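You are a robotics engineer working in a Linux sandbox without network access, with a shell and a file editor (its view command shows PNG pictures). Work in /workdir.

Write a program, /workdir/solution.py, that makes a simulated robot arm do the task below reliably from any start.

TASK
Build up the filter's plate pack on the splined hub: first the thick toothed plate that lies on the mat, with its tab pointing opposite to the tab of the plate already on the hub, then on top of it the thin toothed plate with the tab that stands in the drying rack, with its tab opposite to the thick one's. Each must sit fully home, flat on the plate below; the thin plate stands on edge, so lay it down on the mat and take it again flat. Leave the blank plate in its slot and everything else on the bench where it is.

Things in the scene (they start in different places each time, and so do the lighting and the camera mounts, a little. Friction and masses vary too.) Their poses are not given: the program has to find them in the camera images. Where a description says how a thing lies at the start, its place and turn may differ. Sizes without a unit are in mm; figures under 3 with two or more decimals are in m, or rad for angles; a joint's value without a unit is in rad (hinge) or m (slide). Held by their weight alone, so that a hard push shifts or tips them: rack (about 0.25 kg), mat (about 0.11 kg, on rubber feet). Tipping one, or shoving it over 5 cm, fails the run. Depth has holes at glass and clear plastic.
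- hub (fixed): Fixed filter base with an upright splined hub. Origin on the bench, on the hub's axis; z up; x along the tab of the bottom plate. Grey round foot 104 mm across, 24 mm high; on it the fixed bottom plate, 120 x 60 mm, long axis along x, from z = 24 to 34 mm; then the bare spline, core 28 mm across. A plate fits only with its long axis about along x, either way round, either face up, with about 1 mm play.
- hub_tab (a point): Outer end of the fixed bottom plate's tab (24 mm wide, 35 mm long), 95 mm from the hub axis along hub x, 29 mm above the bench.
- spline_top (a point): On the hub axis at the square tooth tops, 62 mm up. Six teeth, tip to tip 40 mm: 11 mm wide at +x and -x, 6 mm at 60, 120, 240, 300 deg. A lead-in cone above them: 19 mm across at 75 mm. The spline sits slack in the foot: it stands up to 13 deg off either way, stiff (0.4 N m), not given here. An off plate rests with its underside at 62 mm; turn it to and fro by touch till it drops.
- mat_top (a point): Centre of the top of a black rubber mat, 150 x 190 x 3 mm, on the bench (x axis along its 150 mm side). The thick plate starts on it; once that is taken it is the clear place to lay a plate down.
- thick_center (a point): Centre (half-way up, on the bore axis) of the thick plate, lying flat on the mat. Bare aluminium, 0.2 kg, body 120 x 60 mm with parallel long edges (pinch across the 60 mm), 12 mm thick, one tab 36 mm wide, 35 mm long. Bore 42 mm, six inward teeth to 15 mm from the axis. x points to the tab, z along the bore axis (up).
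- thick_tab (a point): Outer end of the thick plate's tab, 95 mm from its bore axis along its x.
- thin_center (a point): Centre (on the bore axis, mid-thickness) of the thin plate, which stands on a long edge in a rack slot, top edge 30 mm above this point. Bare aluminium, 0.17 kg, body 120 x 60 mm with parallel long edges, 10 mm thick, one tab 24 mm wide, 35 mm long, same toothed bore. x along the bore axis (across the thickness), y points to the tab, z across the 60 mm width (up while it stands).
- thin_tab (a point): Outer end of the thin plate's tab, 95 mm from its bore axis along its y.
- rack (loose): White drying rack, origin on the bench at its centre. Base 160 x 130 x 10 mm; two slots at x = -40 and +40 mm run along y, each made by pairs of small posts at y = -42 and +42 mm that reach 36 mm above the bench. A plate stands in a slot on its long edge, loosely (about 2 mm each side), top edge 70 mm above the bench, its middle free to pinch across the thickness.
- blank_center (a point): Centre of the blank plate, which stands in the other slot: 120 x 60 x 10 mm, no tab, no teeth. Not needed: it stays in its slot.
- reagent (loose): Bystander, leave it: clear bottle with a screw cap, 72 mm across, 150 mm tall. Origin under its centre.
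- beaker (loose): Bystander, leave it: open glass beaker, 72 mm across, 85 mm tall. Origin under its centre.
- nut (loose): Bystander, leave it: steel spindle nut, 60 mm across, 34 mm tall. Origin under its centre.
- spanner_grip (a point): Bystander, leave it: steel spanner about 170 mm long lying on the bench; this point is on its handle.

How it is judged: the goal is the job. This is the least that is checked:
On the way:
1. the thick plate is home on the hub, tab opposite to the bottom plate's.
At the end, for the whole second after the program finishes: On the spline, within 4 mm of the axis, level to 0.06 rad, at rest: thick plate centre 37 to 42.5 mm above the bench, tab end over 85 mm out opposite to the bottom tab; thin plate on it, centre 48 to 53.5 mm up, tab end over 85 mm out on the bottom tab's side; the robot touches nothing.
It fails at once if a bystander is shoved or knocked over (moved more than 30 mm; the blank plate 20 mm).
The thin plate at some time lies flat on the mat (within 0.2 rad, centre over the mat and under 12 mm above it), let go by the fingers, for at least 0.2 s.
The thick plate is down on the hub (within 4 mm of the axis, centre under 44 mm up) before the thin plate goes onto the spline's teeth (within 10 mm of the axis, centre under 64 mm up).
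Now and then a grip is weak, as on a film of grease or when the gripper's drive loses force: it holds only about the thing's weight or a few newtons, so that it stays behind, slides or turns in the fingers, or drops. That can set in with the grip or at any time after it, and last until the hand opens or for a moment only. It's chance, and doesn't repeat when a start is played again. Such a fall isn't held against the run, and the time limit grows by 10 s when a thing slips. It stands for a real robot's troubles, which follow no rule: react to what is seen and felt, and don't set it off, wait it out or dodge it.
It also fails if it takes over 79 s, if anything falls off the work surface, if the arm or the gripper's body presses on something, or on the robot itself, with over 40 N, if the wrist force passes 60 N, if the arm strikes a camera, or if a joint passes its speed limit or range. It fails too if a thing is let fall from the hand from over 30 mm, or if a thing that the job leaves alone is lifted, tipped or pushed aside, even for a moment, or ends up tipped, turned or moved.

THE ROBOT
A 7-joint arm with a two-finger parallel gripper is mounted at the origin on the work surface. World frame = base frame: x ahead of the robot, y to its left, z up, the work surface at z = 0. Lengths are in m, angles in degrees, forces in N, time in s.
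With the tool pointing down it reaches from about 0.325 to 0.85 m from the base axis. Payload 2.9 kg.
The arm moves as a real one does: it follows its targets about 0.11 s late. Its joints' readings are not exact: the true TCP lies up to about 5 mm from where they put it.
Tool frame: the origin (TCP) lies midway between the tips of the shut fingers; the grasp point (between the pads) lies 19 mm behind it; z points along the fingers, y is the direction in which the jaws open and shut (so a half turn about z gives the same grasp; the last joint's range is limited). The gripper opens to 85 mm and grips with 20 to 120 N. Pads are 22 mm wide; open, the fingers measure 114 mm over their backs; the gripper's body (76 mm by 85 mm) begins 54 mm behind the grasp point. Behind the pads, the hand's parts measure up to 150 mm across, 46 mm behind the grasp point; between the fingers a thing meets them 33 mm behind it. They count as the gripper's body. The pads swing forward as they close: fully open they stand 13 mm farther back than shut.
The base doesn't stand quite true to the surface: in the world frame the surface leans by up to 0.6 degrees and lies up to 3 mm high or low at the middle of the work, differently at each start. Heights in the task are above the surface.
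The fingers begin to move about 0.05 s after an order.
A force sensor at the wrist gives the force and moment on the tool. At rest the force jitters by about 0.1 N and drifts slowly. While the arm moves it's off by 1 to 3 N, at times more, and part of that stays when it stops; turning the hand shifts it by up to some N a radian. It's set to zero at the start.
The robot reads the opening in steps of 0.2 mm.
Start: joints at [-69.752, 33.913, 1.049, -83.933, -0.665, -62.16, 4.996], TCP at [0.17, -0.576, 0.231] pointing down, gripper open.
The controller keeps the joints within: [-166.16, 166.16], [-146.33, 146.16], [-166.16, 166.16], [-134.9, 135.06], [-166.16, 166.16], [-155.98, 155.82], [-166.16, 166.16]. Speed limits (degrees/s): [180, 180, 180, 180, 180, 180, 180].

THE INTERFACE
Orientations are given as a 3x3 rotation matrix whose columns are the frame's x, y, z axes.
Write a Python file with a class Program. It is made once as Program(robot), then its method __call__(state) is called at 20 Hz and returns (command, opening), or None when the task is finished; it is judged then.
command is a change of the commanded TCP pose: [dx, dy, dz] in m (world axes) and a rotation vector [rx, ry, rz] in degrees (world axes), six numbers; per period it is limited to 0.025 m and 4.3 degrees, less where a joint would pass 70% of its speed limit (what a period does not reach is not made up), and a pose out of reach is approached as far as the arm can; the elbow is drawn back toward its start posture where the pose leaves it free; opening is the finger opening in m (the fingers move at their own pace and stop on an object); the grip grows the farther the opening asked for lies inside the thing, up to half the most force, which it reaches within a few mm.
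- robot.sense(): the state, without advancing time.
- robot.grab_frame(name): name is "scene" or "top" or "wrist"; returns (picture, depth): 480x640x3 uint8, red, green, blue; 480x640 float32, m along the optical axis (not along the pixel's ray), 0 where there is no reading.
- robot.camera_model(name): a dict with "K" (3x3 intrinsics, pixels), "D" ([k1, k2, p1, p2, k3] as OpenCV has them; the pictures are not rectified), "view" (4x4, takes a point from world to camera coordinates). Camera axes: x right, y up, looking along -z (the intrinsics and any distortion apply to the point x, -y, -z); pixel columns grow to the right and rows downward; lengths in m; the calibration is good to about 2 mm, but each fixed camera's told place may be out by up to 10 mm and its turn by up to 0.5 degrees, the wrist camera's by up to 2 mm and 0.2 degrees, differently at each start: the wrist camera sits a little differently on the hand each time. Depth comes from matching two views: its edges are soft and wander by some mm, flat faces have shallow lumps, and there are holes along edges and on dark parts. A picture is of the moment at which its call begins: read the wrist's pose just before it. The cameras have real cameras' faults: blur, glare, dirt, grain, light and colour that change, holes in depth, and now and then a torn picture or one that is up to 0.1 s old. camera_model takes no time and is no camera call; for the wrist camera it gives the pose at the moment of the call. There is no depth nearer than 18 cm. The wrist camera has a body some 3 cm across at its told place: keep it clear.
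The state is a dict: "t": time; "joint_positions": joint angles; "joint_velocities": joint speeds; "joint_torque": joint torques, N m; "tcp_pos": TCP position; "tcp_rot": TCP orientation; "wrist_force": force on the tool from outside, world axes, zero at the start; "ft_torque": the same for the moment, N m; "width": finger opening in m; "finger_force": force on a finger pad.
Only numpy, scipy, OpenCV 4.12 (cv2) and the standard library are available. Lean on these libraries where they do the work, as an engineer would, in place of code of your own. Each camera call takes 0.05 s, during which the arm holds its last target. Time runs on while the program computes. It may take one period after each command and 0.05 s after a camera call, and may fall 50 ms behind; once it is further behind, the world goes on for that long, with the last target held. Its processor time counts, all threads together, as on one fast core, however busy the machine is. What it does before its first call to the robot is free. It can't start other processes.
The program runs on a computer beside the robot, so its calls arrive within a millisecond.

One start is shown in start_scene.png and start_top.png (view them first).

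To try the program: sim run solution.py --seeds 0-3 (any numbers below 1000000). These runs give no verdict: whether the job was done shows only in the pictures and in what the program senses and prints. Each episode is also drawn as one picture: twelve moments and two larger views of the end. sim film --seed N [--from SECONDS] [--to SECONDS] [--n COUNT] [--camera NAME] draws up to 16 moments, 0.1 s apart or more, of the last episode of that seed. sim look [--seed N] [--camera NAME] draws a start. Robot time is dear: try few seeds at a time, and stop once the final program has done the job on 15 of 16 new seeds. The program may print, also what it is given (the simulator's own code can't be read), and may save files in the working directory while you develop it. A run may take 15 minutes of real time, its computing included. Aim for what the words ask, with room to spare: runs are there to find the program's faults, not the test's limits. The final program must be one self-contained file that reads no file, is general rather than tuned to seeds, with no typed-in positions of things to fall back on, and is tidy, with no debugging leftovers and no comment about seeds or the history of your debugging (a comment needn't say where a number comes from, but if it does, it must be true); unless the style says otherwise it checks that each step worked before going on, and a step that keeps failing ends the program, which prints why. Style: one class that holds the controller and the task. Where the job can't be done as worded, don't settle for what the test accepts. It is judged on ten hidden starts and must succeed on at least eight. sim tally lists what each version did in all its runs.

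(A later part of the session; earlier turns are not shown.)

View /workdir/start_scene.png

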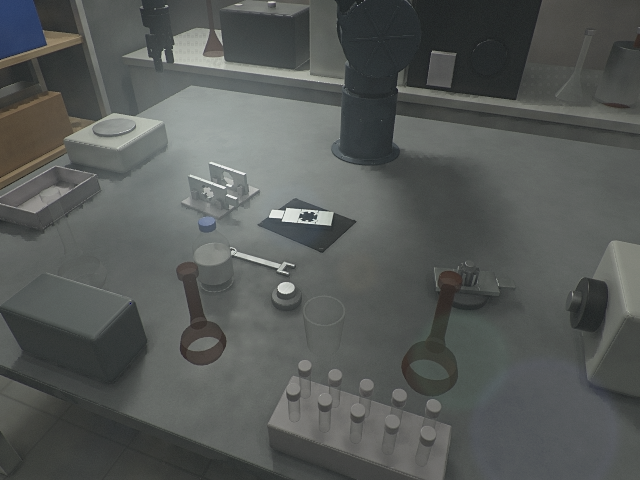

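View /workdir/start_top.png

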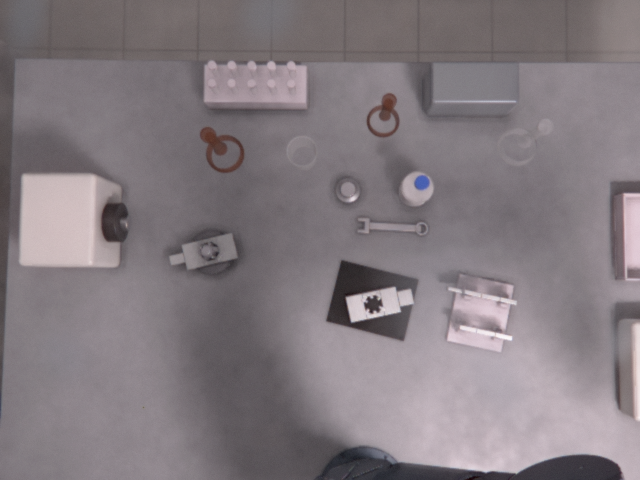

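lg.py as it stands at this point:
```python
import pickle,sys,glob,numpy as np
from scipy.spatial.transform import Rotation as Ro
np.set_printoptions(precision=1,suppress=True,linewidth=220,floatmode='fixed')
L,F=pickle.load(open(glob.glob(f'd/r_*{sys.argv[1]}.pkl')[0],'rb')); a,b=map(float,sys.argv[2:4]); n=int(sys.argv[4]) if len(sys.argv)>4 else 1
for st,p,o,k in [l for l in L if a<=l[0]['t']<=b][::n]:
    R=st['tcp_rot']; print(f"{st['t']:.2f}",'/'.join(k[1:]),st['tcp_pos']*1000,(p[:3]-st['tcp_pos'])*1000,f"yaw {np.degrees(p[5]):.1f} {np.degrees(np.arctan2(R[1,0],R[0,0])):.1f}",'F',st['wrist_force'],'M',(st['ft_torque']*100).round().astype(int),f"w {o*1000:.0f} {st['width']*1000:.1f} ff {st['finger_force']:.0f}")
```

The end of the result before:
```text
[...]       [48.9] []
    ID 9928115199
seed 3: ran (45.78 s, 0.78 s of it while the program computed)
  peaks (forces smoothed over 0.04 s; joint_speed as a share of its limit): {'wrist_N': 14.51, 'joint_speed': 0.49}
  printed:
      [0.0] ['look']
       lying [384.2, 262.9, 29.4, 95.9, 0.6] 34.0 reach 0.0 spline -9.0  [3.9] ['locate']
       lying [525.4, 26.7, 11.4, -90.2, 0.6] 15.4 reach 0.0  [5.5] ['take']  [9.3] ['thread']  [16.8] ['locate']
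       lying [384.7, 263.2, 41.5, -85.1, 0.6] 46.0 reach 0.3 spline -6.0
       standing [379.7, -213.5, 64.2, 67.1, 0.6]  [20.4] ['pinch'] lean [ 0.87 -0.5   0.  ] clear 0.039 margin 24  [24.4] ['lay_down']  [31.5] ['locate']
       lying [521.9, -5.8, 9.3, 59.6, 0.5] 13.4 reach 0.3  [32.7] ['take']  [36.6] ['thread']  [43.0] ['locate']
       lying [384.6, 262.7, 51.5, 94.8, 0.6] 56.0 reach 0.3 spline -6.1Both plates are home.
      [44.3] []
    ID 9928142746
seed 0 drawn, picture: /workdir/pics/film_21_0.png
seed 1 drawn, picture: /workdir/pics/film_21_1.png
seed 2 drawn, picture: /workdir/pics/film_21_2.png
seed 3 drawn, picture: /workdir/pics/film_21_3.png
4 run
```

```bash
cd /workdir; sim tally; python3 lg.py 109507 14 25 3; echo;  python3 lg.py 115199 10.5 18.3 3; sim film --seed 0 --from 27.5 --to 30.8 --n 12 --camera wrist
```

View /workdir/pics/film_21_1.png

```text
version 1, probe.py: 8 runs, on seeds 0-7; peak wrist force 1 N, highest fall 0 mm, largest shift of a thing to be left alone 0 mm
version 2, probe.py: 4 runs, on seeds 0-3; peak wrist force 3 N, highest fall 0 mm, largest shift of a thing to be left alone 0 mm
version 3, dev.py: 2 runs, on seeds 0-1; peak wrist force 39 N, highest fall 0 mm, largest shift of a thing to be left alone 7 mm
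version 4, dev.py: 3 runs, on seeds 0-2; peak wrist force 2 N, highest fall 0 mm, largest shift of a thing to be left alone 0 mm
version 5, dev.py: 4 runs, on seeds 0-3; peak wrist force 24 N, highest fall 0 mm, largest shift of a thing to be left alone 2 mm
The program as it stands hasn't run.
14.03 thread/travel/move [570.6 328.2 219.2] [  1.8  35.8 -26.7] yaw -49.6 -57.6 F [ 0.2  0.3 -0.7] M [8 1 1] w 48 57.6 ff 64
14.18 thread/travel/move [571.4 353.1 207.4] [  1.3  16.5 -46.2] yaw -48.2 -51.0 F [2.2 1.4 0.9] M [20 -7  1] w 48 57.6 ff 64
14.33 thread/travel/move [573.3 367.1 177.8] [ -0.6   2.5 -53.1] yaw -48.2 -48.8 F [ 0.6  1.9 -0.3] M [20 -8  1] w 48 57.6 ff 64
14.48 thread/travel/move [573.4 367.0 141.1] [ -0.6   2.6 -46.3] yaw -48.2 -48.6 F [-0.3  0.4 -2.3] M [-4  1  0] w 48 57.6 ff 64
14.63 thread/travel/move [572.7 366.8 109.6] [  0.1   2.7 -26.4] yaw -48.2 -48.6 F [ 0.1  0.6 -2.1] M [0 2 0] w 48 57.6 ff 64
14.78 thread/settle [573.5 366.7  93.3] [ -0.8   2.9 -10.1] yaw -48.2 -48.3 F [ 0.6  0.0 -2.4] M [ 2 -2  0] w 48 57.6 ff 64
14.93 thread/settle [572.6 366.9  91.3] [ 0.1  2.7 -8.2] yaw -48.2 -48.1 F [ 0.1  0.3 -1.0] M [2 0 0] w 48 57.6 ff 64
15.08 thread/settle [570.3 367.3  89.7] [ 2.5  2.3 -6.5] yaw -48.2 -48.1 F [-0.2 -0.4 -1.3] M [-3  4  1] w 48 57.6 ff 64
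15.23 thread/settle [571.8 368.7  89.5] [ 0.9  0.9 -6.3] yaw -48.2 -48.1 F [ 0.3  0.3 -1.3] M [ 2 -3 -1] w 48 57.6 ff 64
15.38 thread/settle [572.2 369.2  89.3] [ 0.5  0.4 -6.1] yaw -48.2 -48.2 F [ 0.4 -0.0 -1.4] M [ 2 -1  0] w 48 57.6 ff 64
15.53 thread/settle [572.5 369.4  89.3] [ 0.2  0.1 -6.2] yaw -48.2 -48.2 F [ 0.3  0.1 -1.4] M [ 2 -1  0] w 48 57.6 ff 64
15.68 thread/settle [572.7 369.6  89.4] [-0.0 -0.0 -6.2] yaw -48.2 -48.2 F [ 0.2  0.1 -1.5] M [3 0 0] w 48 57.6 ff 64
15.83 thread/settle [572.8 369.7  89.4] [-0.1 -0.2 -6.2] yaw -48.2 -48.2 F [ 0.2  0.1 -1.4] M [2 0 0] w 48 57.6 ff 64
15.98 thread/settle [573.0 369.8  89.4] [-0.2 -0.2 -6.2] yaw -48.2 -48.2 F [ 0.0  0.1 -1.4] M [1 0 0] w 48 57.6 ff 64
16.13 thread/settle [573.1 369.6  88.9] [-0.4  0.0 -5.8] yaw -48.2 -48.2 F [-0.4 -0.3 -0.3] M [-2  2  0] w 48 57.6 ff 64
16.28 thread/rest_force [571.6 369.0  82.0] [1.1 0.6 1.1] yaw -48.2 -48.2 F [ 0.0  0.3 -2.1] M [1 2 0] w 48 57.6 ff 64
16.43 thread [571.7 368.9  82.2] [ 1.0  0.7 -1.5] yaw -48.2 -48.2 F [ 0.3  0.3 -1.3] M [1 0 0] w 48 57.6 ff 64
16.58 thread [573.4 369.9  82.1] [-0.8 -0.3 -5.2] yaw -48.2 -48.2 F [ 0.5  0.4 -0.8] M [ 4 -5  0] w 48 57.6 ff 64
16.73 thread [572.5 369.4  77.1] [ 0.2  0.1 -3.8] yaw -48.2 -48.2 F [ 0.2  0.3 -1.2] M [3 0 0] w 48 57.6 ff 64
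16.88 thread [572.1 369.2  72.9] [ 0.5  0.4 -2.7] yaw -48.2 -48.2 F [ 0.3  0.1 -1.2] M [ 1 -1  1] w 48 57.6 ff 64
17.03 thread [571.9 369.1  70.0] [ 0.6  0.5 -2.0] yaw -48.2 -48.2 F [ 0.4  0.0 -1.1] M [ 2 -2  0] w 48 57.6 ff 64
17.18 thread [572.4 369.4  68.1] [ 0.1  0.1 -1.9] yaw -48.2 -48.2 F [ 0.3  0.5 -1.1] M [1 1 0] w 48 57.6 ff 64
17.33 thread [572.2 369.1  66.4] [ 0.3  0.5 -1.5] yaw -48.2 -48.2 F [-0.8 -0.8 -0.8] M [-18  21   2] w 48 57.6 ff 64
17.48 thread [572.0 368.9  65.0] [ 0.4  0.6 -1.1] yaw -48.2 -48.2 F [-2.2 -1.5  3.8] M [-37  65   4] w 48 57.6 ff 65
17.63 thread [572.1 368.9  64.8] [ 0.2  0.6 -0.6] yaw -46.2 -48.2 F [-3.7 -1.9  8.3] M [-46 103   2] w 48 57.6 ff 65
17.78 thread [572.1 369.2  64.8] [-0.1  0.4 -0.3] yaw -43.7 -46.4 F [-4.1 -0.8  8.3] M [-30 113   0] w 48 57.6 ff 65
17.93 thread [572.1 369.7  64.8] [-0.3 -0.2  0.1] yaw -42.9 -44.3 F [-3.5 -3.3  9.7] M [-87  99   4] w 48 57.6 ff 65
18.08 thread [572.0 369.9  64.7] [-0.7 -1.0  0.6] yaw -43.9 -43.4 F [-4.5 -3.5 10.4] M [-85 125   2] w 48 57.6 ff 66
18.23 thread [572.1 369.8  64.7] [-1.5 -1.5  1.0] yaw -46.4 -43.8 F [-5.0 -2.9 10.1] M [-71 129   2] w 48 57.6 ff 65
18.38 thread [571.9 368.9  65.1] [-1.7 -1.0  0.6] yaw -49.8 -46.2 F [ 0.7 -0.1  3.0] M [-6 -1  2] w 48 57.6 ff 65
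18.53 thread [569.6 368.0  65.2] [ 0.6 -0.0 -0.8] yaw -49.8 -49.0 F [-0.1  0.2 -1.1] M [2 2 0] w 48 57.6 ff 64
18.68 thread [570.3 368.2  65.6] [-0.1 -0.2 -2.3] yaw -49.8 -49.6 F [ 0.7  0.1 -0.8] M [ 2 -2  1] w 48 57.6 ff 64
18.83 thread [570.0 367.9  63.2] [ 0.1  0.1 -1.1] yaw -49.8 -49.7 F [ 0.3  0.3 -1.2] M [ 2 -3  2] w 48 57.6 ff 64
18.98 thread [569.9 367.6  61.9] [ 0.3  0.3 -1.0] yaw -49.8 -49.8 F [ 0.2 -0.1 -1.2] M [0 0 1] w 48 57.6 ff 64
19.13 thread [569.9 367.7  60.8] [ 0.3  0.3 -1.2] yaw -49.8 -49.8 F [ 0.3 -0.2 -1.2] M [ 1 -2  1] w 48 57.6 ff 64
19.28 thread [569.8 367.6  59.6] [ 0.4  0.3 -1.2] yaw -49.8 -49.9 F [ 0.5  0.0 -1.3] M [ 2 -1  0] w 48 57.6 ff 64
19.43 thread [569.7 367.6  58.3] [ 0.4  0.4 -1.8] yaw -49.8 -49.9 F [ 0.4  0.0 -1.2] M [ 2 -1  0] w 48 57.6 ff 64
19.58 thread [569.8 367.6  56.5] [ 0.1  0.2 -3.1] yaw -51.4 -49.8 F [ 0.3 -0.0 -1.2] M [ 1 -1  1] w 48 57.6 ff 64
19.73 thread [570.0 368.0  54.0] [-0.4 -0.4 -4.3] yaw -53.8 -51.3 F [-1.1  0.2 -0.7] M [ 9 23  3] w 48 57.6 ff 64
19.88 thread [569.2 367.8  49.6] [ 0.3 -0.2 -3.7] yaw -54.5 -53.5 F [-0.8  0.9 -0.0] M [21 23 10] w 48 57.6 ff 64
20.03 thread [569.2 367.8  46.2] [ 0.2 -0.2 -1.1] yaw -54.5 -54.2 F [-2.2  0.5  3.3] M [13 49 35] w 48 57.6 ff 65
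20.18 thread [569.2 367.8  45.4] [-0.1 -0.2 -0.5] yaw -54.5 -54.3 F [-3.3 -0.2  3.0] M [-1 74 42] w 48 57.6 ff 65
20.33 thread [569.2 367.8  45.3] [-0.6 -0.3 -0.7] yaw -54.5 -54.4 F [-5.2 -0.8  4.2] M [-14 115  42] w 48 57.6 ff 65
20.48 thread [569.2 367.8  45.3] [-1.2 -0.4 -0.8] yaw -54.5 -54.4 F [-6.3 -1.2  4.0] M [-21 139  45] w 48 57.6 ff 65
20.63 thread [569.3 367.8  45.2] [-2.0 -0.6 -0.9] yaw -54.5 -54.5 F [-7.6 -1.8  4.2] M [-32 168  45] w 48 57.6 ff 65
20.78 thread [569.3 367.9  45.1] [-2.8 -1.0 -1.0] yaw -54.5 -54.5 F [-7.6 -4.2  3.7] M [-80 167  45] w 48 57.6 ff 65
20.93 thread [569.2 367.9  44.6] [-3.5 -1.3 -0.7] yaw -54.5 -54.5 F [-5.2 -2.5  3.8] M [-46 116  41] w 48 57.6 ff 65
21.08 thread [569.2 367.8  44.2] [-3.8 -1.5 -0.5] yaw -54.5 -54.5 F [-3.6 -1.5  4.0] M [-26  83  40] w 48 57.6 ff 65
21.23 thread [569.0 367.7  43.3] [-3.5 -1.4  0.1] yaw -54.5 -54.5 F [3.9 1.2 3.8] M [ 29 -74  37] w 48 57.6 ff 65
21.38 thread [568.9 367.7  43.1] [-2.8 -1.1  0.1] yaw -54.5 -54.5 F [7.3 2.7 3.9] M [  58 -144   35] w 48 57.6 ff 65
21.53 thread [568.9 367.7  43.1] [-2.0 -0.8 -0.1] yaw -54.5 -54.5 F [7.2 2.9 4.0] M [  61 -146   36] w 48 57.6 ff 65
21.68 thread [568.9 367.7  43.1] [-1.3 -0.5 -0.3] yaw -54.5 -54.5 F [7.2 3.0 4.0] M [  62 -145   36] w 48 57.6 ff 65
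21.83 thread [568.9 367.7  43.1] [-0.5 -0.2 -0.5] yaw -54.5 -54.5 F [7.2 2.9 4.1] M [  62 -145   35] w 48 57.6 ff 65
21.98 thread [568.9 367.7  43.1] [ 0.2  0.1 -0.7] yaw -54.5 -54.5 F [7.2 3.0 4.0] M [  62 -145   36] w 48 57.6 ff 65
22.13 thread [569.0 367.7  43.1] [ 0.7  0.2 -1.5] yaw -54.5 -54.5 F [4.1 0.8 1.5] M [ 17 -78  36] w 48 57.6 ff 65
22.28 thread [569.1 367.8  42.8] [ 0.5 -0.0 -2.7] yaw -54.5 -54.5 F [-1.8 -2.8  4.7] M [-58  51  43] w 48 57.6 ff 65
22.43 thread [569.0 367.8  40.3] [ 0.6 -0.2 -0.3] yaw -54.5 -54.6 F [ 1.1 -1.4  3.9] M [-28 -16  42] w 48 57.6 ff 65
22.58 thread [569.0 367.9  40.1] [ 0.8 -0.6 -0.4] yaw -54.5 -54.5 F [ 3.1 -4.9  2.8] M [-106  -57   36] w 48 57.6 ff 65
22.73 thread [569.0 367.9  40.0] [ 0.9 -1.0 -0.5] yaw -54.5 -54.5 F [ 1.2 -3.0  3.7] M [-63 -18  36] w 48 57.6 ff 65
22.88 thread [569.0 367.8  39.5] [ 1.0 -1.2 -0.3] yaw -54.5 -54.5 F [ 0.6 -1.6  4.0] M [-39  -4  38] w 48 57.6 ff 65
23.03 thread [569.0 367.8  39.2] [ 1.0 -1.1 -0.1] yaw -54.5 -54.5 F [-0.4 -0.0  4.1] M [-4 13 40] w 48 57.6 ff 65
23.18 thread [569.0 367.7  39.0] [ 0.9 -1.0 -0.2] yaw -54.5 -54.5 F [-1.7  1.9  3.9] M [38 42 37] w 48 57.6 ff 65
23.33 thread [569.1 367.7  38.8] [ 0.7 -0.8 -0.2] yaw -54.5 -54.5 F [-2.2  2.9  3.8] M [58 53 35] w 48 57.6 ff 65
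23.48 thread [569.0 367.7  38.6] [ 0.6 -0.6 -0.3] yaw -54.5 -54.5 F [-1.7  2.8  3.8] M [59 42 34] w 48 57.6 ff 65
23.63 thread [569.0 367.7  38.5] [ 0.4 -0.3 -0.3] yaw -54.5 -54.5 F [-1.4  3.0  3.6] M [61 36 34] w 48 57.6 ff 65
23.78 thread [569.0 367.6  38.2] [ 0.2  0.1 -0.4] yaw -54.5 -54.4 F [-1.9  4.2  3.6] M [87 49 33] w 48 57.6 ff 65
23.93 thread [569.0 367.6  38.0] [ 0.1  0.5 -0.4] yaw -54.5 -54.4 F [-1.7  4.6  3.5] M [98 44 32] w 48 57.6 ff 65
24.08 thread [569.0 367.6  37.7] [-0.1  0.9 -0.4] yaw -54.5 -54.4 F [-1.1  4.8  3.3] M [102  30  34] w 48 57.6 ff 65
24.23 thread [569.0 367.6  37.3] [-0.1  1.4 -0.3] yaw -54.5 -54.4 F [-0.5  5.2  3.6] M [109  14  32] w 48 57.6 ff 65
24.38 thread/let_go [569.0 367.6  37.0] [-0.1  1.4  0.8] yaw -54.5 -54.5 F [0.2 5.6 3.1] M [115  -1  33] w 58 57.6 ff 65
24.53 thread/let_go [568.4 366.5  36.5] [0.5 2.5 1.3] yaw -54.5 -54.7 F [ 0.4  0.2 -0.5] M [ 6 -6  0] w 73 62.6 ff 0
24.68 thread/let_go/wait [568.7 366.6  36.8] [0.2 2.4 1.0] yaw -54.5 -54.7 F [0.4 0.8 0.6] M [ 4 -1  1] w 76 75.9 ff 0
24.83 locate/look/travel/move [569.0 366.0  36.8] [-0.1  3.0  6.4] yaw -54.5 -54.7 F [ 0.4 -0.1  0.6] M [-1 -3  1] w 85 75.9 ff 0
24.98 locate/look/travel/move [568.3 365.8  37.0] [ 0.6  3.2 27.9] yaw -54.5 -54.7 F [ 1.0  0.2 -0.9] M [ 3 -7  0] w 85 85.0 ff 0

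10.53 thread/travel/move [ 450.2 -359.0  104.6] [  0.9 -34.8  -3.1] yaw -125.2 -120.0 F [ 0.2 -0.1 -2.1] M [-3  0  0] w 48 58.3 ff 64
10.68 thread/travel/move [ 448.5 -393.2  105.2] [  3.1 -22.3  -3.7] yaw -128.5 -125.2 F [-0.1 -0.9 -1.7] M [-9  2  1] w 48 58.3 ff 64
10.83 thread/travel/move [ 449.2 -415.2  104.6] [  2.7 -10.2  -7.6] yaw -130.0 -128.6 F [-0.5 -1.4 -1.1] M [-4  1  1] w 48 58.3 ff 64
10.98 thread/travel/move [ 450.8 -424.9   99.7] [  1.1  -0.9 -17.7] yaw -130.1 -130.0 F [ 0.8 -1.4 -0.4] M [-11  -8   1] w 48 58.3 ff 64
11.13 thread/travel/move [ 453.9 -425.7   85.6] [ -2.1  -0.1 -10.9] yaw -130.1 -130.0 F [ 0.5 -0.4 -1.4] M [-4 -8  0] w 48 58.3 ff 64
11.28 thread/settle [ 452.2 -424.8   74.3] [-0.4 -1.0  0.3] yaw -130.1 -130.0 F [-0.8  0.5 -2.2] M [4 3 1] w 48 58.3 ff 64
11.43 thread/settle [ 451.0 -425.2   72.1] [ 0.8 -0.6  2.5] yaw -130.1 -130.1 F [ 0.0 -0.2 -1.4] M [-1 -2  1] w 48 58.3 ff 64
11.58 thread/settle [ 450.0 -424.3   69.8] [ 1.9 -1.5  4.8] yaw -130.1 -130.1 F [ 0.1 -0.3 -2.2] M [ 0 -1  0] w 48 58.3 ff 64
11.73 thread/settle [ 450.8 -425.2   72.2] [ 1.0 -0.6  2.4] yaw -130.1 -130.1 F [ 0.1 -0.1 -1.3] M [ 0 -2  0] w 48 58.3 ff 64
11.88 thread/rest_force [ 451.7 -425.8   74.4] [0.2 0.0 0.2] yaw -130.1 -130.1 F [ 0.1 -0.4 -1.2] M [ 0 -1  1] w 48 58.3 ff 64
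12.03 thread [ 451.7 -425.8   74.6] [ 0.1 -0.0 -2.4] yaw -130.1 -130.1 F [ 0.1 -0.3 -1.2] M [ 1 -1 -1] w 48 58.3 ff 64
12.18 thread [ 452.0 -426.0   72.8] [-0.2  0.2 -4.4] yaw -130.1 -130.1 F [ 0.2 -0.1 -1.5] M [ 1 -1  0] w 48 58.3 ff 64
12.33 thread [ 452.6 -426.4   70.7] [-0.8  0.7 -6.0] yaw -130.1 -130.1 F [ 0.2 -0.3 -1.3] M [ 1 -1  1] w 48 58.3 ff 64
12.48 thread [ 453.3 -426.8   68.7] [-1.4  1.1 -6.9] yaw -130.1 -130.1 F [ 0.0 -0.6 -1.4] M [ 2 -1  1] w 48 58.3 ff 64
12.63 thread [ 453.6 -427.1   66.2] [-1.7  1.5 -6.8] yaw -130.1 -130.1 F [-0.0 -0.8 -0.8] M [-1 -2  2] w 48 58.3 ff 64
12.78 thread [ 452.3 -426.0   61.0] [-0.5  0.3 -3.3] yaw -130.1 -130.1 F [ 0.1  0.2 -1.5] M [0 0 0] w 48 58.3 ff 64
12.93 thread [ 451.8 -425.7   58.0] [ 0.0  0.1 -1.6] yaw -130.1 -130.1 F [-0.2 -0.5 -1.4] M [ 2 -2  0] w 48 58.3 ff 64
13.08 thread [ 451.8 -425.7   56.6] [-0.0  0.1 -1.4] yaw -130.1 -130.1 F [ 0.1 -0.3 -1.5] M [ 0 -1  0] w 48 58.3 ff 64
13.23 thread [ 451.8 -425.7   55.3] [ 0.0  0.1 -1.3] yaw -130.1 -130.1 F [-0.2 -0.2 -1.4] M [0 0 0] w 48 58.3 ff 64
13.38 thread [ 451.8 -425.7   54.1] [ 0.0  0.1 -1.4] yaw -130.1 -130.1 F [-0.1 -0.5 -1.4] M [ 0 -1  1] w 48 58.3 ff 64
13.53 thread [ 451.8 -425.7   53.0] [-0.0  0.1 -1.5] yaw -130.1 -130.1 F [-0.2 -0.2 -1.3] M [ 2 -2  1] w 48 58.3 ff 64
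13.68 thread [ 451.9 -425.7   52.0] [-0.1  0.1 -1.6] yaw -130.1 -130.1 F [ 0.1 -0.2 -1.4] M [ 3 -2  0] w 48 58.3 ff 64
13.83 thread [ 451.9 -425.7   50.7] [-0.1  0.1 -1.9] yaw -130.1 -130.1 F [ 0.2 -0.4 -1.1] M [ 2 -4  0] w 48 58.3 ff 64
13.98 thread [ 451.5 -425.4   48.3] [ 0.4 -0.2 -2.1] yaw -129.3 -130.1 F [ 0.0 -0.1 -1.5] M [1 0 0] w 48 58.3 ff 64
14.13 thread [ 451.8 -425.6   46.0] [ 0.3 -0.2 -3.5] yaw -126.9 -129.3 F [ 0.2 -0.0 -1.0] M [ 1 -1  1] w 48 58.3 ff 64
14.28 thread [ 452.2 -425.4   42.5] [ 0.3 -0.6 -3.7] yaw -124.5 -127.1 F [ 0.3  1.3 -1.2] M [ 31 -10  -1] w 48 58.3 ff 64
14.43 thread [ 452.6 -424.9   38.6] [ 0.1 -0.9 -3.6] yaw -123.3 -124.7 F [0.6 3.7 0.4] M [ 87 -15 -14] w 48 58.3 ff 65
14.58 thread [ 452.6 -424.8   35.5] [ 0.1 -0.4 -0.8] yaw -123.3 -123.6 F [0.4 5.5 3.9] M [115 -13 -40] w 48 58.3 ff 65
14.73 thread [ 452.6 -424.8   34.6] [ 0.1  0.1 -0.2] yaw -123.3 -123.5 F [0.5 4.5 4.5] M [100 -11 -38] w 48 58.3 ff 65
14.88 thread [ 452.6 -424.8   34.2] [ 0.2  0.4 -0.0] yaw -123.3 -123.4 F [0.4 3.2 3.8] M [ 74 -11 -38] w 48 58.3 ff 65
15.03 thread [ 452.6 -424.7   33.9] [0.2 0.6 0.0] yaw -123.3 -123.3 F [0.2 1.4 3.9] M [ 39  -7 -39] w 48 58.3 ff 65
15.18 thread [ 452.6 -424.7   33.6] [0.2 0.5 0.1] yaw -123.3 -123.2 F [-0.2  0.0  4.3] M [  4  -3 -40] w 48 58.3 ff 65
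15.33 thread [ 452.6 -424.7   33.3] [0.2 0.5 0.2] yaw -123.3 -123.2 F [0.9 0.0 3.7] M [  5 -24 -38] w 48 58.3 ff 65
15.48 thread [ 452.6 -424.7   33.1] [0.2 0.5 0.1] yaw -123.3 -123.2 F [ 1.1 -1.0  3.7] M [-15 -27 -36] w 48 58.3 ff 65
15.63 thread [ 452.6 -424.6   32.9] [0.3 0.4 0.0] yaw -123.3 -123.3 F [ 1.0 -1.7  3.8] M [-33 -26 -35] w 48 58.3 ff 65
15.78 thread [ 452.6 -424.6   32.7] [ 0.3  0.3 -0.1] yaw -123.3 -123.3 F [ 0.9 -2.4  3.7] M [-45 -23 -35] w 48 58.3 ff 65
15.93 thread [ 452.6 -424.6   32.5] [ 0.3  0.1 -0.2] yaw -123.3 -123.3 F [ 0.4 -2.5  3.4] M [-49 -14 -35] w 48 58.3 ff 65
16.08 thread [ 452.6 -424.6   32.3] [ 0.3 -0.0 -0.4] yaw -123.3 -123.3 F [-0.1 -2.4  3.7] M [-47  -4 -34] w 48 58.3 ff 65
16.23 thread [ 452.6 -424.6   32.1] [ 0.3 -0.1 -0.5] yaw -123.3 -123.3 F [-0.5 -2.2  3.2] M [-39   8 -34] w 48 58.3 ff 65
16.38 thread [ 452.6 -424.6   32.0] [ 0.2 -0.2 -0.7] yaw -123.3 -123.3 F [-1.1 -1.6  3.4] M [-28  17 -32] w 48 58.3 ff 65
16.53 thread [ 452.6 -424.6   31.8] [ 0.2 -0.2 -0.8] yaw -123.3 -123.3 F [-1.5 -0.9  3.7] M [-14  29 -34] w 48 58.3 ff 65
16.68 thread [ 452.7 -424.6   31.6] [ 0.0 -0.2 -1.0] yaw -123.3 -123.3 F [-2.1 -0.3  3.0] M [ -1  39 -33] w 48 58.3 ff 65
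16.83 thread [ 452.7 -424.7   31.3] [-0.1 -0.1 -1.1] yaw -123.3 -123.3 F [-2.2  0.3  3.5] M [ 13  44 -33] w 48 58.3 ff 65
16.98 thread [ 452.7 -424.7   31.1] [-0.3 -0.0 -1.2] yaw -123.3 -123.3 F [-2.4  0.9  3.2] M [ 27  45 -32] w 48 58.3 ff 65
17.13 thread [ 452.7 -424.7   30.1] [-0.4  0.0 -0.6] yaw -123.3 -123.3 F [-1.4  0.5  3.0] M [ 16  23 -33] w 48 58.3 ff 65
17.28 thread [ 452.6 -424.7   29.3] [-0.4  0.0 -0.2] yaw -123.3 -123.3 F [-0.5  0.2  3.4] M [ 12   4 -34] w 48 58.3 ff 65
17.43 thread [ 452.6 -424.7   29.1] [-0.4  0.0 -0.4] yaw -123.3 -123.3 F [-0.1  0.3  3.3] M [ 15  -5 -34] w 48 58.3 ff 65
17.58 thread [ 452.6 -424.7   28.8] [-0.4  0.0 -0.5] yaw -123.3 -123.3 F [0.6 0.3 3.3] M [ 16 -14 -34] w 48 58.3 ff 65
17.73 thread/let_go [ 452.6 -424.6   28.4] [-0.4  0.0  0.8] yaw -123.3 -123.3 F [1.1 0.2 3.2] M [ 13 -28 -35] w 53 58.3 ff 65
17.88 thread/let_go [ 452.6 -424.6   28.4] [-0.4  0.0  0.8] yaw -123.3 -123.3 F [1.5 0.4 3.2] M [ 16 -35 -35] w 68 58.3 ff 65
18.03 thread/let_go/wait [ 451.6 -424.6   28.1] [0.6 0.0 1.1] yaw -123.3 -123.1 F [-0.1 -0.5  0.6] M [-1  0 -1] w 76 72.5 ff 0
18.18 locate/look/travel/move [ 451.8 -424.4   27.9] [ 0.4 -0.2  2.8] yaw -123.3 -123.2 F [ 0.2 -0.3  0.2] M [1 0 1] w 85 75.9 ff 0
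picture: /workdir/pics/part_0_0.png
```

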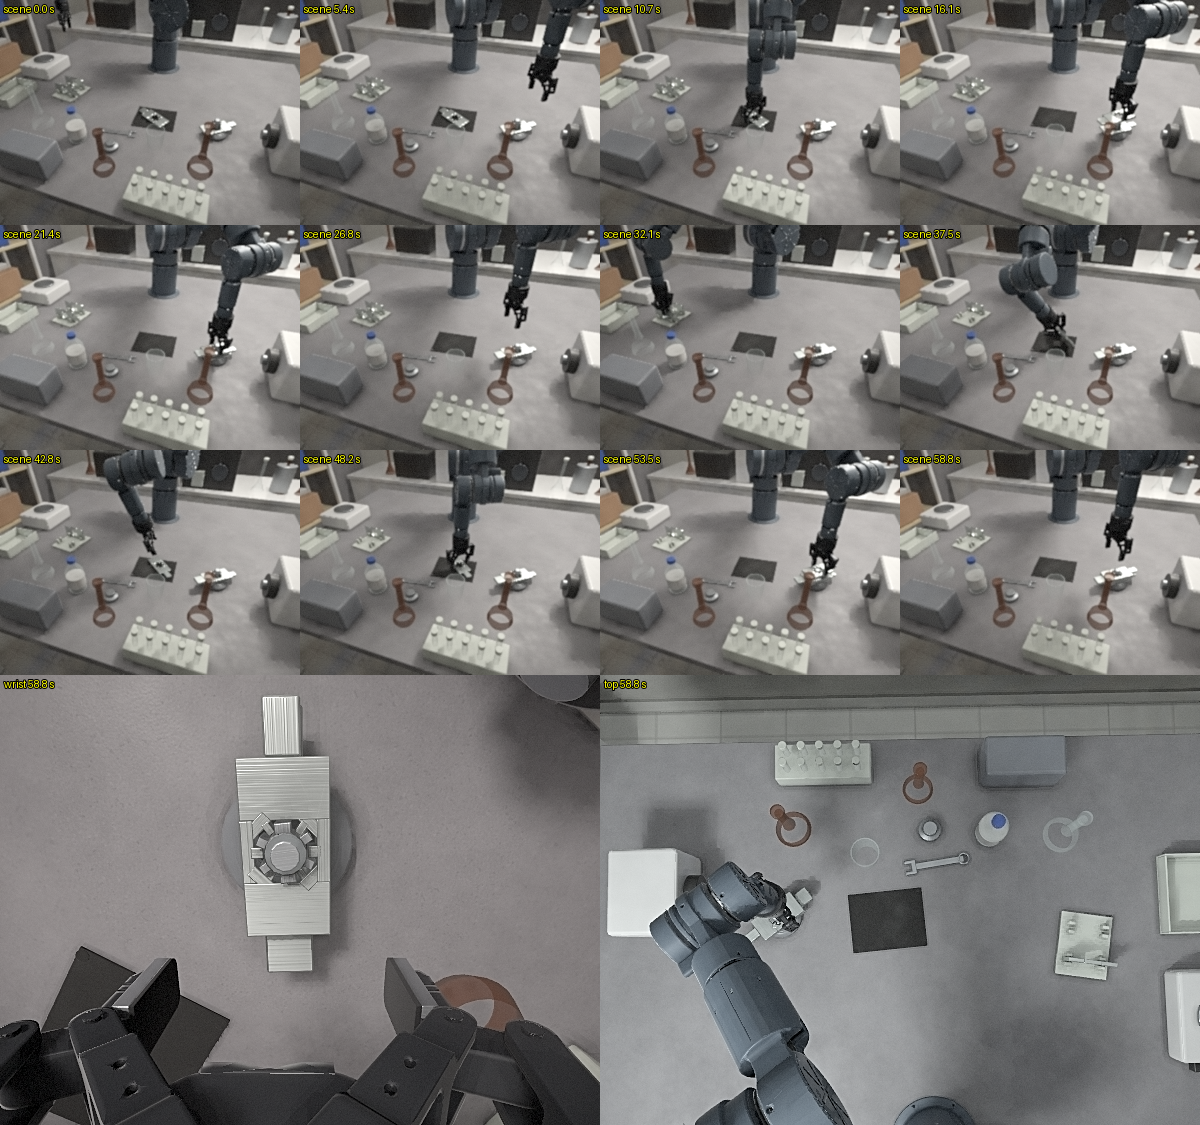

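```bash
cd /workdir; python3 lg.py 109507 3.5 14 3 | cut -c1-130
```

View /workdir/pics/part_0_0.png

```text
3.52 look/travel/move [511.4 342.7 207.0] [13.5 35.5 -3.8] yaw -60.6 -61.4 F [-1.0  0.3  0.5] M [ 3 -1  0] w 85 85.0 ff 0
3.67 look/travel/move [522.9 373.9 205.6] [10.4 27.1 -3.1] yaw -60.3 -60.9 F [-0.1  0.6 -0.1] M [ 2 -1  2] w 85 85.0 ff 0
3.82 look/travel/move [531.5 397.2 204.5] [ 7.1 17.7 -4.4] yaw -60.1 -60.6 F [0.8 0.6 0.1] M [ 4 -1  0] w 85 85.0 ff 0
3.97 look/travel/move [537.6 412.2 202.4] [  2.6   7.2 -20.9] yaw -60.0 -60.3 F [-0.1  0.4  0.3] M [2 0 0] w 85 85.0 ff 0
4.12 look/travel/move [535.8 418.5 184.6] [  4.4   0.9 -29.1] yaw -60.0 -59.9 F [-1.2 -1.2  0.6] M [-9 14  0] w 85 85.0 ff 0
4.27 look/travel/move [540.5 423.0 159.7] [ -0.3  -3.7 -22.6] yaw -60.0 -60.0 F [ 1.2 -0.1  0.6] M [ 0 -4 -1] w 85 85.0 ff 0
4.42 look/wait [539.4 420.4 138.0] [ 0.8 -1.0 -3.0] yaw -60.0 -60.0 F [ 0.3 -0.1 -0.5] M [1 1 1] w 85 85.0 ff 0
4.57 look/wait [540.9 418.6 135.0] [-0.7  0.8 -0.0] yaw -60.0 -59.9 F [0.5 0.1 0.5] M [1 0 1] w 85 85.0 ff 0
4.72 look/wait [539.4 418.1 134.6] [0.8 1.2 0.4] yaw -60.0 -59.9 F [ 0.1  0.2 -0.0] M [1 2 0] w 85 85.0 ff 0
5.01 locate/look/travel/move [538.6 418.1 134.5] [1.6 1.3 6.0] yaw -60.0 -59.9 F [0.1 0.1 0.4] M [1 0 0] w 85 85.0 ff 0
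5.16 locate/look/travel/move [541.0 420.9 136.8] [-0.8 -1.5 25.7] yaw -60.0 -60.0 F [0.7 0.3 0.4] M [ 6 -6  0] w 85 85.0 ff 0
5.31 locate/look/travel/move [538.2 418.2 152.0] [ 2.0  0.5 35.9] yaw -60.1 -60.0 F [-0.7 -0.3 -0.9] M [-3  3  1] w 85 85.0 ff 0
5.46 locate/look/travel/move [541.0 419.5 182.6] [  1.0 -19.9  19.2] yaw -64.4 -60.3 F [0.7 1.0 1.1] M [ 7 -3  2] w 85 85.0 ff 0
5.61 locate/look/travel/move [542.2 408.6 202.3] [  3.5 -48.8  -0.3] yaw -73.1 -63.9 F [0.9 3.7 1.7] M [24 -5  0] w 85 85.0 ff 0
5.76 locate/look/travel/move [543.3 366.8 204.7] [  7.2 -58.7  -2.7] yaw -84.5 -72.3 F [-0.5  1.1 -0.3] M [5 0 1] w 85 85.0 ff 0
5.91 locate/look/travel/move [548.6 315.9 204.7] [  7.0 -63.4  -2.7] yaw -96.8 -83.4 F [-0.8  1.2 -0.3] M [1 0 0] w 85 85.0 ff 0
6.06 locate/look/travel/move [554.6 260.6 205.5] [  5.7 -58.9  -3.5] yaw -108.0 -95.5 F [ 0.4 -0.8  1.4] M [-1  0  1] w 85 85.0 ff
6.21 locate/look/travel/move [559.9 209.2 205.7] [  4.0 -45.4  -6.7] yaw -116.3 -106.7 F [-0.3 -0.2  0.9] M [-4  1 -1] w 85 85.0 f
6.36 locate/look/travel/move [564.6 170.5 203.7] [  0.8 -23.2 -26.3] yaw -120.0 -115.2 F [-0.3 -0.6  0.3] M [-8  0 -2] w 85 85.0 f
6.51 locate/look/travel/move [569.5 152.6 190.0] [ -4.2  -5.5 -44.1] yaw -120.0 -119.1 F [ 0.4 -1.6  1.5] M [-11   0  -1] w 85 85.
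6.66 locate/look/travel/move [569.1 147.8 158.3] [ -3.8  -0.7 -41.0] yaw -120.0 -119.9 F [-0.5 -1.1  0.5] M [-5  0 -1] w 85 85.0 f
6.81 locate/look/travel/move [568.3 147.5 127.7] [ -3.0  -0.4 -23.2] yaw -120.0 -119.9 F [-0.3  0.5 -1.0] M [ 2  1 -1] w 85 85.0 f
6.96 locate/look/wait [566.6 148.2 110.0] [-1.3 -1.0 -5.5] yaw -120.0 -120.0 F [-0.8  0.3 -0.5] M [0 2 1] w 85 85.0 ff 0
7.11 locate/look/wait [566.1 148.9 107.3] [-0.7 -1.8 -2.8] yaw -120.0 -120.2 F [-0.1  0.1  0.9] M [ 0 -1  0] w 85 85.0 ff 0
7.26 locate/look/wait [565.7 147.9 105.9] [-0.3 -0.7 -1.4] yaw -120.0 -120.1 F [-0.3 -0.3  0.5] M [ 0  0 -1] w 85 85.0 ff 0
7.53 take/travel/move [565.3 147.1 104.6] [ -1.2 -10.8  -0.1] yaw -119.8 -120.0 F [-0.4  0.2  0.6] M [ 3 -1 -1] w 76 79.3 ff 0
7.68 take/travel/move [562.7 137.4 101.3] [ -1.1 -22.3   3.1] yaw -119.4 -119.8 F [-0.1  0.0  0.9] M [ 6 -1  0] w 76 75.9 ff 0
7.83 take/travel/move [559.3 114.3  99.7] [  0.5 -14.7  -4.6] yaw -119.1 -119.6 F [-1.1  0.1  0.9] M [-2  0 -1] w 76 75.9 ff 0
7.98 take/travel/move [561.5  98.9  97.2] [ -1.8  -0.3 -28.3] yaw -119.1 -119.5 F [-0.6 -1.0  0.8] M [-8  2  0] w 76 75.9 ff 0
8.13 take/travel/move [564.6  99.5  78.0] [ -4.9  -0.8 -39.0] yaw -119.1 -119.2 F [0.1 0.4 0.8] M [ 3  1 -1] w 76 75.9 ff 0
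8.28 take/travel/move [562.7  99.4  45.7] [ -3.0  -0.8 -27.2] yaw -119.1 -119.1 F [-0.8  0.3  0.4] M [-1  1  0] w 76 75.9 ff 0
8.43 take/settle/wait [560.8  99.0  22.3] [-1.1 -0.4 -6.2] yaw -119.1 -119.1 F [ 0.0  0.1 -0.6] M [ 0 -2 -1] w 76 75.9 ff 0
8.58 take/move [560.0  98.9  17.0] [-0.3 -0.3 -2.7] yaw -119.1 -119.1 F [-0.4  0.1  0.2] M [ 1  0 -1] w 76 75.9 ff 0
8.73 take/move [561.7  99.1  16.8] [-2.1 -0.5 -9.3] yaw -119.1 -119.0 F [-0.3 -0.2  0.5] M [0 2 0] w 76 75.9 ff 0
8.88 take/move [561.0  99.1   9.7] [ -1.4  -0.5 -10.0] yaw -119.1 -119.0 F [-0.6 -0.5  0.3] M [0 2 0] w 76 75.9 ff 0
9.03 take/move [558.9  98.6  -0.3] [ 0.6  0.0 -3.6] yaw -119.1 -119.1 F [-0.2 -0.3 -0.1] M [ 1 -1 -1] w 76 75.9 ff 0
9.18 take/touch_down/rest_force [558.6  98.4  -4.8] [0.9 0.2 0.9] yaw -119.1 -119.1 F [-0.2 -0.2  0.3] M [-1  2 -1] w 76 75.9 ff 0
9.33 take/touch_down [559.1  98.4  -4.7] [ 0.4  0.2 -0.1] yaw -119.1 -119.1 F [-0.3 -0.0  0.4] M [0 0 0] w 76 75.9 ff 0
9.48 take/touch_down [559.9  98.7  -4.7] [-0.3 -0.1 -1.4] yaw -119.1 -119.1 F [-0.1 -0.1  0.5] M [ 1 -1 -2] w 76 75.9 ff 0
9.63 take/touch_down [560.4  98.8  -5.0] [-0.9 -0.3 -2.5] yaw -119.1 -119.1 F [-0.1  0.0  0.6] M [ 1 -1  0] w 76 75.9 ff 0
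9.78 take/touch_down [559.6  98.6  -6.8] [-0.0 -0.0 -2.0] yaw -119.1 -119.1 F [-0.4 -0.3  0.7] M [ 0  0 -2] w 76 75.9 ff 0
9.93 take/move [559.5  98.6  -7.7] [0.1 0.0 2.5] yaw -119.1 -119.1 F [-3.1  1.6 16.8] M [41 76 -2] w 76 75.9 ff 8
10.08 take/move [559.5  98.6  -7.7] [0.1 0.0 6.3] yaw -119.1 -119.1 F [-3.2  1.9 15.4] M [53 81 -2] w 76 75.9 ff 7
10.23 take/settle [559.5  98.5  -7.7] [0.1 0.0 6.3] yaw -119.1 -119.1 F [-3.6  2.5 15.1] M [67 90 -2] w 76 75.9 ff 7
10.38 take/settle [559.5  98.5  -7.7] [0.1 0.1 6.3] yaw -119.1 -119.1 F [-3.9  3.2 15.2] M [83 98  0] w 76 75.9 ff 7
10.53 take/settle [559.5  98.6  -7.7] [0.1 0.0 6.4] yaw -119.1 -119.1 F [-2.9  1.2 17.9] M [41 80 -7] w 76 75.9 ff 9
10.68 take/settle [559.4  98.6  -7.6] [ 0.1 -0.0  6.3] yaw -119.1 -119.1 F [-0.6  0.0 10.5] M [18 33 -8] w 76 75.9 ff 5
10.83 take/settle [559.4  98.6  -7.6] [0.1 0.0 6.3] yaw -119.1 -119.1 F [-0.8  1.7 10.5] M [49 33 -5] w 76 75.9 ff 5
10.98 take/settle [559.4  98.6  -7.6] [0.1 0.0 6.3] yaw -119.1 -119.1 F [-0.8  1.9 10.6] M [51 31 -5] w 76 75.9 ff 5
11.13 take/settle [559.4  98.6  -7.6] [0.1 0.0 6.3] yaw -119.1 -119.1 F [-0.6  1.9 10.5] M [51 26 -3] w 76 75.9 ff 5
11.28 take/settle [559.4  98.6  -7.6] [0.1 0.0 6.3] yaw -119.1 -119.1 F [-0.4  1.8 10.2] M [50 24 -4] w 76 75.9 ff 5
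11.43 take/settle [559.4  98.6  -7.6] [0.1 0.0 6.3] yaw -119.1 -119.1 F [-0.4  1.9 10.1] M [51 20 -5] w 76 75.9 ff 5
11.58 take/settle [559.3  98.5  -7.3] [0.3 0.0 6.0] yaw -119.1 -119.1 F [ 0.0 -0.0 -0.1] M [ 0 -3  0] w 76 75.9 ff 0
11.73 take/close_on [559.1  98.3  -0.1] [ 0.5  0.3 -1.2] yaw -119.1 -119.1 F [ 0.0 -0.2  0.6] M [ 1 -1 -1] w 68 75.9 ff 0
11.88 take/close_on [559.8  98.6   3.4] [-0.2 -0.0 -4.8] yaw -119.1 -119.2 F [-1.0  0.7  0.6] M [11  8 -1] w 56 64.2 ff 0
12.03 take/close_on/wait [560.2  98.2   4.5] [-0.7  0.4 -5.8] yaw -119.1 -119.1 F [ 1.5  1.1 10.7] M [42 -9 -1] w 48 57.6 ff 65
12.18 take/close_on/wait [560.0  98.4   4.6] [-0.5  0.2 -5.9] yaw -119.1 -119.1 F [-0.5 -1.6  2.4] M [-23  11   2] w 48 57.6 ff 64
12.33 thread/travel/move [560.0  99.0   4.6] [-0.5 -0.4 -4.3] yaw -119.1 -119.1 F [-0.1 -1.7  1.0] M [-25   4   2] w 48 57.6 ff 64
12.48 thread/travel/move [558.5  98.7   5.8] [ 1.0 -0.1 16.1] yaw -119.1 -119.2 F [-0.7 -0.1 -2.3] M [-1  2  0] w 48 57.6 ff 64
12.63 thread/travel/move [556.6  99.1  24.4] [ 2.9 -0.5 36.9] yaw -119.1 -119.2 F [-0.5  0.1 -1.9] M [2 0 0] w 48 57.6 ff 64
12.78 thread/travel/move [553.3  98.9  62.3] [ 6.2 -0.3 46.6] yaw -119.1 -119.1 F [-0.6 -0.4 -1.4] M [ 3 -4  0] w 48 57.6 ff 64
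12.93 thread/travel/move [553.0  97.7 109.9] [ 6.6  1.2 45.4] yaw -119.0 -119.2 F [ 0.9  0.1 -0.4] M [ 0 -4  0] w 48 57.6 ff 64
13.08 thread/travel/move [554.3  97.1 157.7] [ 6.0 16.6 33.5] yaw -115.1 -119.1 F [-0.5  1.1 -1.0] M [ 4 -1 -1] w 48 57.6 ff 64
13.23 thread/travel/move [556.1 103.4 196.0] [ 5.8 42.9 10.9] yaw -106.6 -116.1 F [ 1.1 -2.0  0.2] M [-16  -1   0] w 48 57.6 ff 64
13.38 thread/travel/move [558.6 135.9 213.9] [ 5.4 54.5 -6.9] yaw -95.1 -107.8 F [-0.3 -0.3 -0.5] M [-4 -2  1] w 48 57.6 ff 64
13.53 thread/travel/move [560.9 179.0 218.2] [  5.4  58.4 -11.2] yaw -82.8 -96.5 F [-0.8 -0.3 -1.4] M [-2  3  0] w 48 57.6 ff 64
13.68 thread/travel/move [564.5 226.1 220.6] [  4.0  58.3 -13.6] yaw -70.5 -84.2 F [ 0.6 -1.0 -1.7] M [ 1  0 -1] w 48 57.6 ff 64
13.83 thread/travel/move [567.3 272.7 220.1] [  3.4  54.7 -13.1] yaw -59.2 -71.9 F [ 1.0 -0.4 -2.3] M [3 0 0] w 48 57.6 ff 64
13.98 thread/travel/move [569.8 316.0 219.7] [  2.4  41.7 -20.0] yaw -51.3 -60.7 F [ 0.1  1.1 -0.6] M [8 1 0] w 48 57.6 ff 64
```

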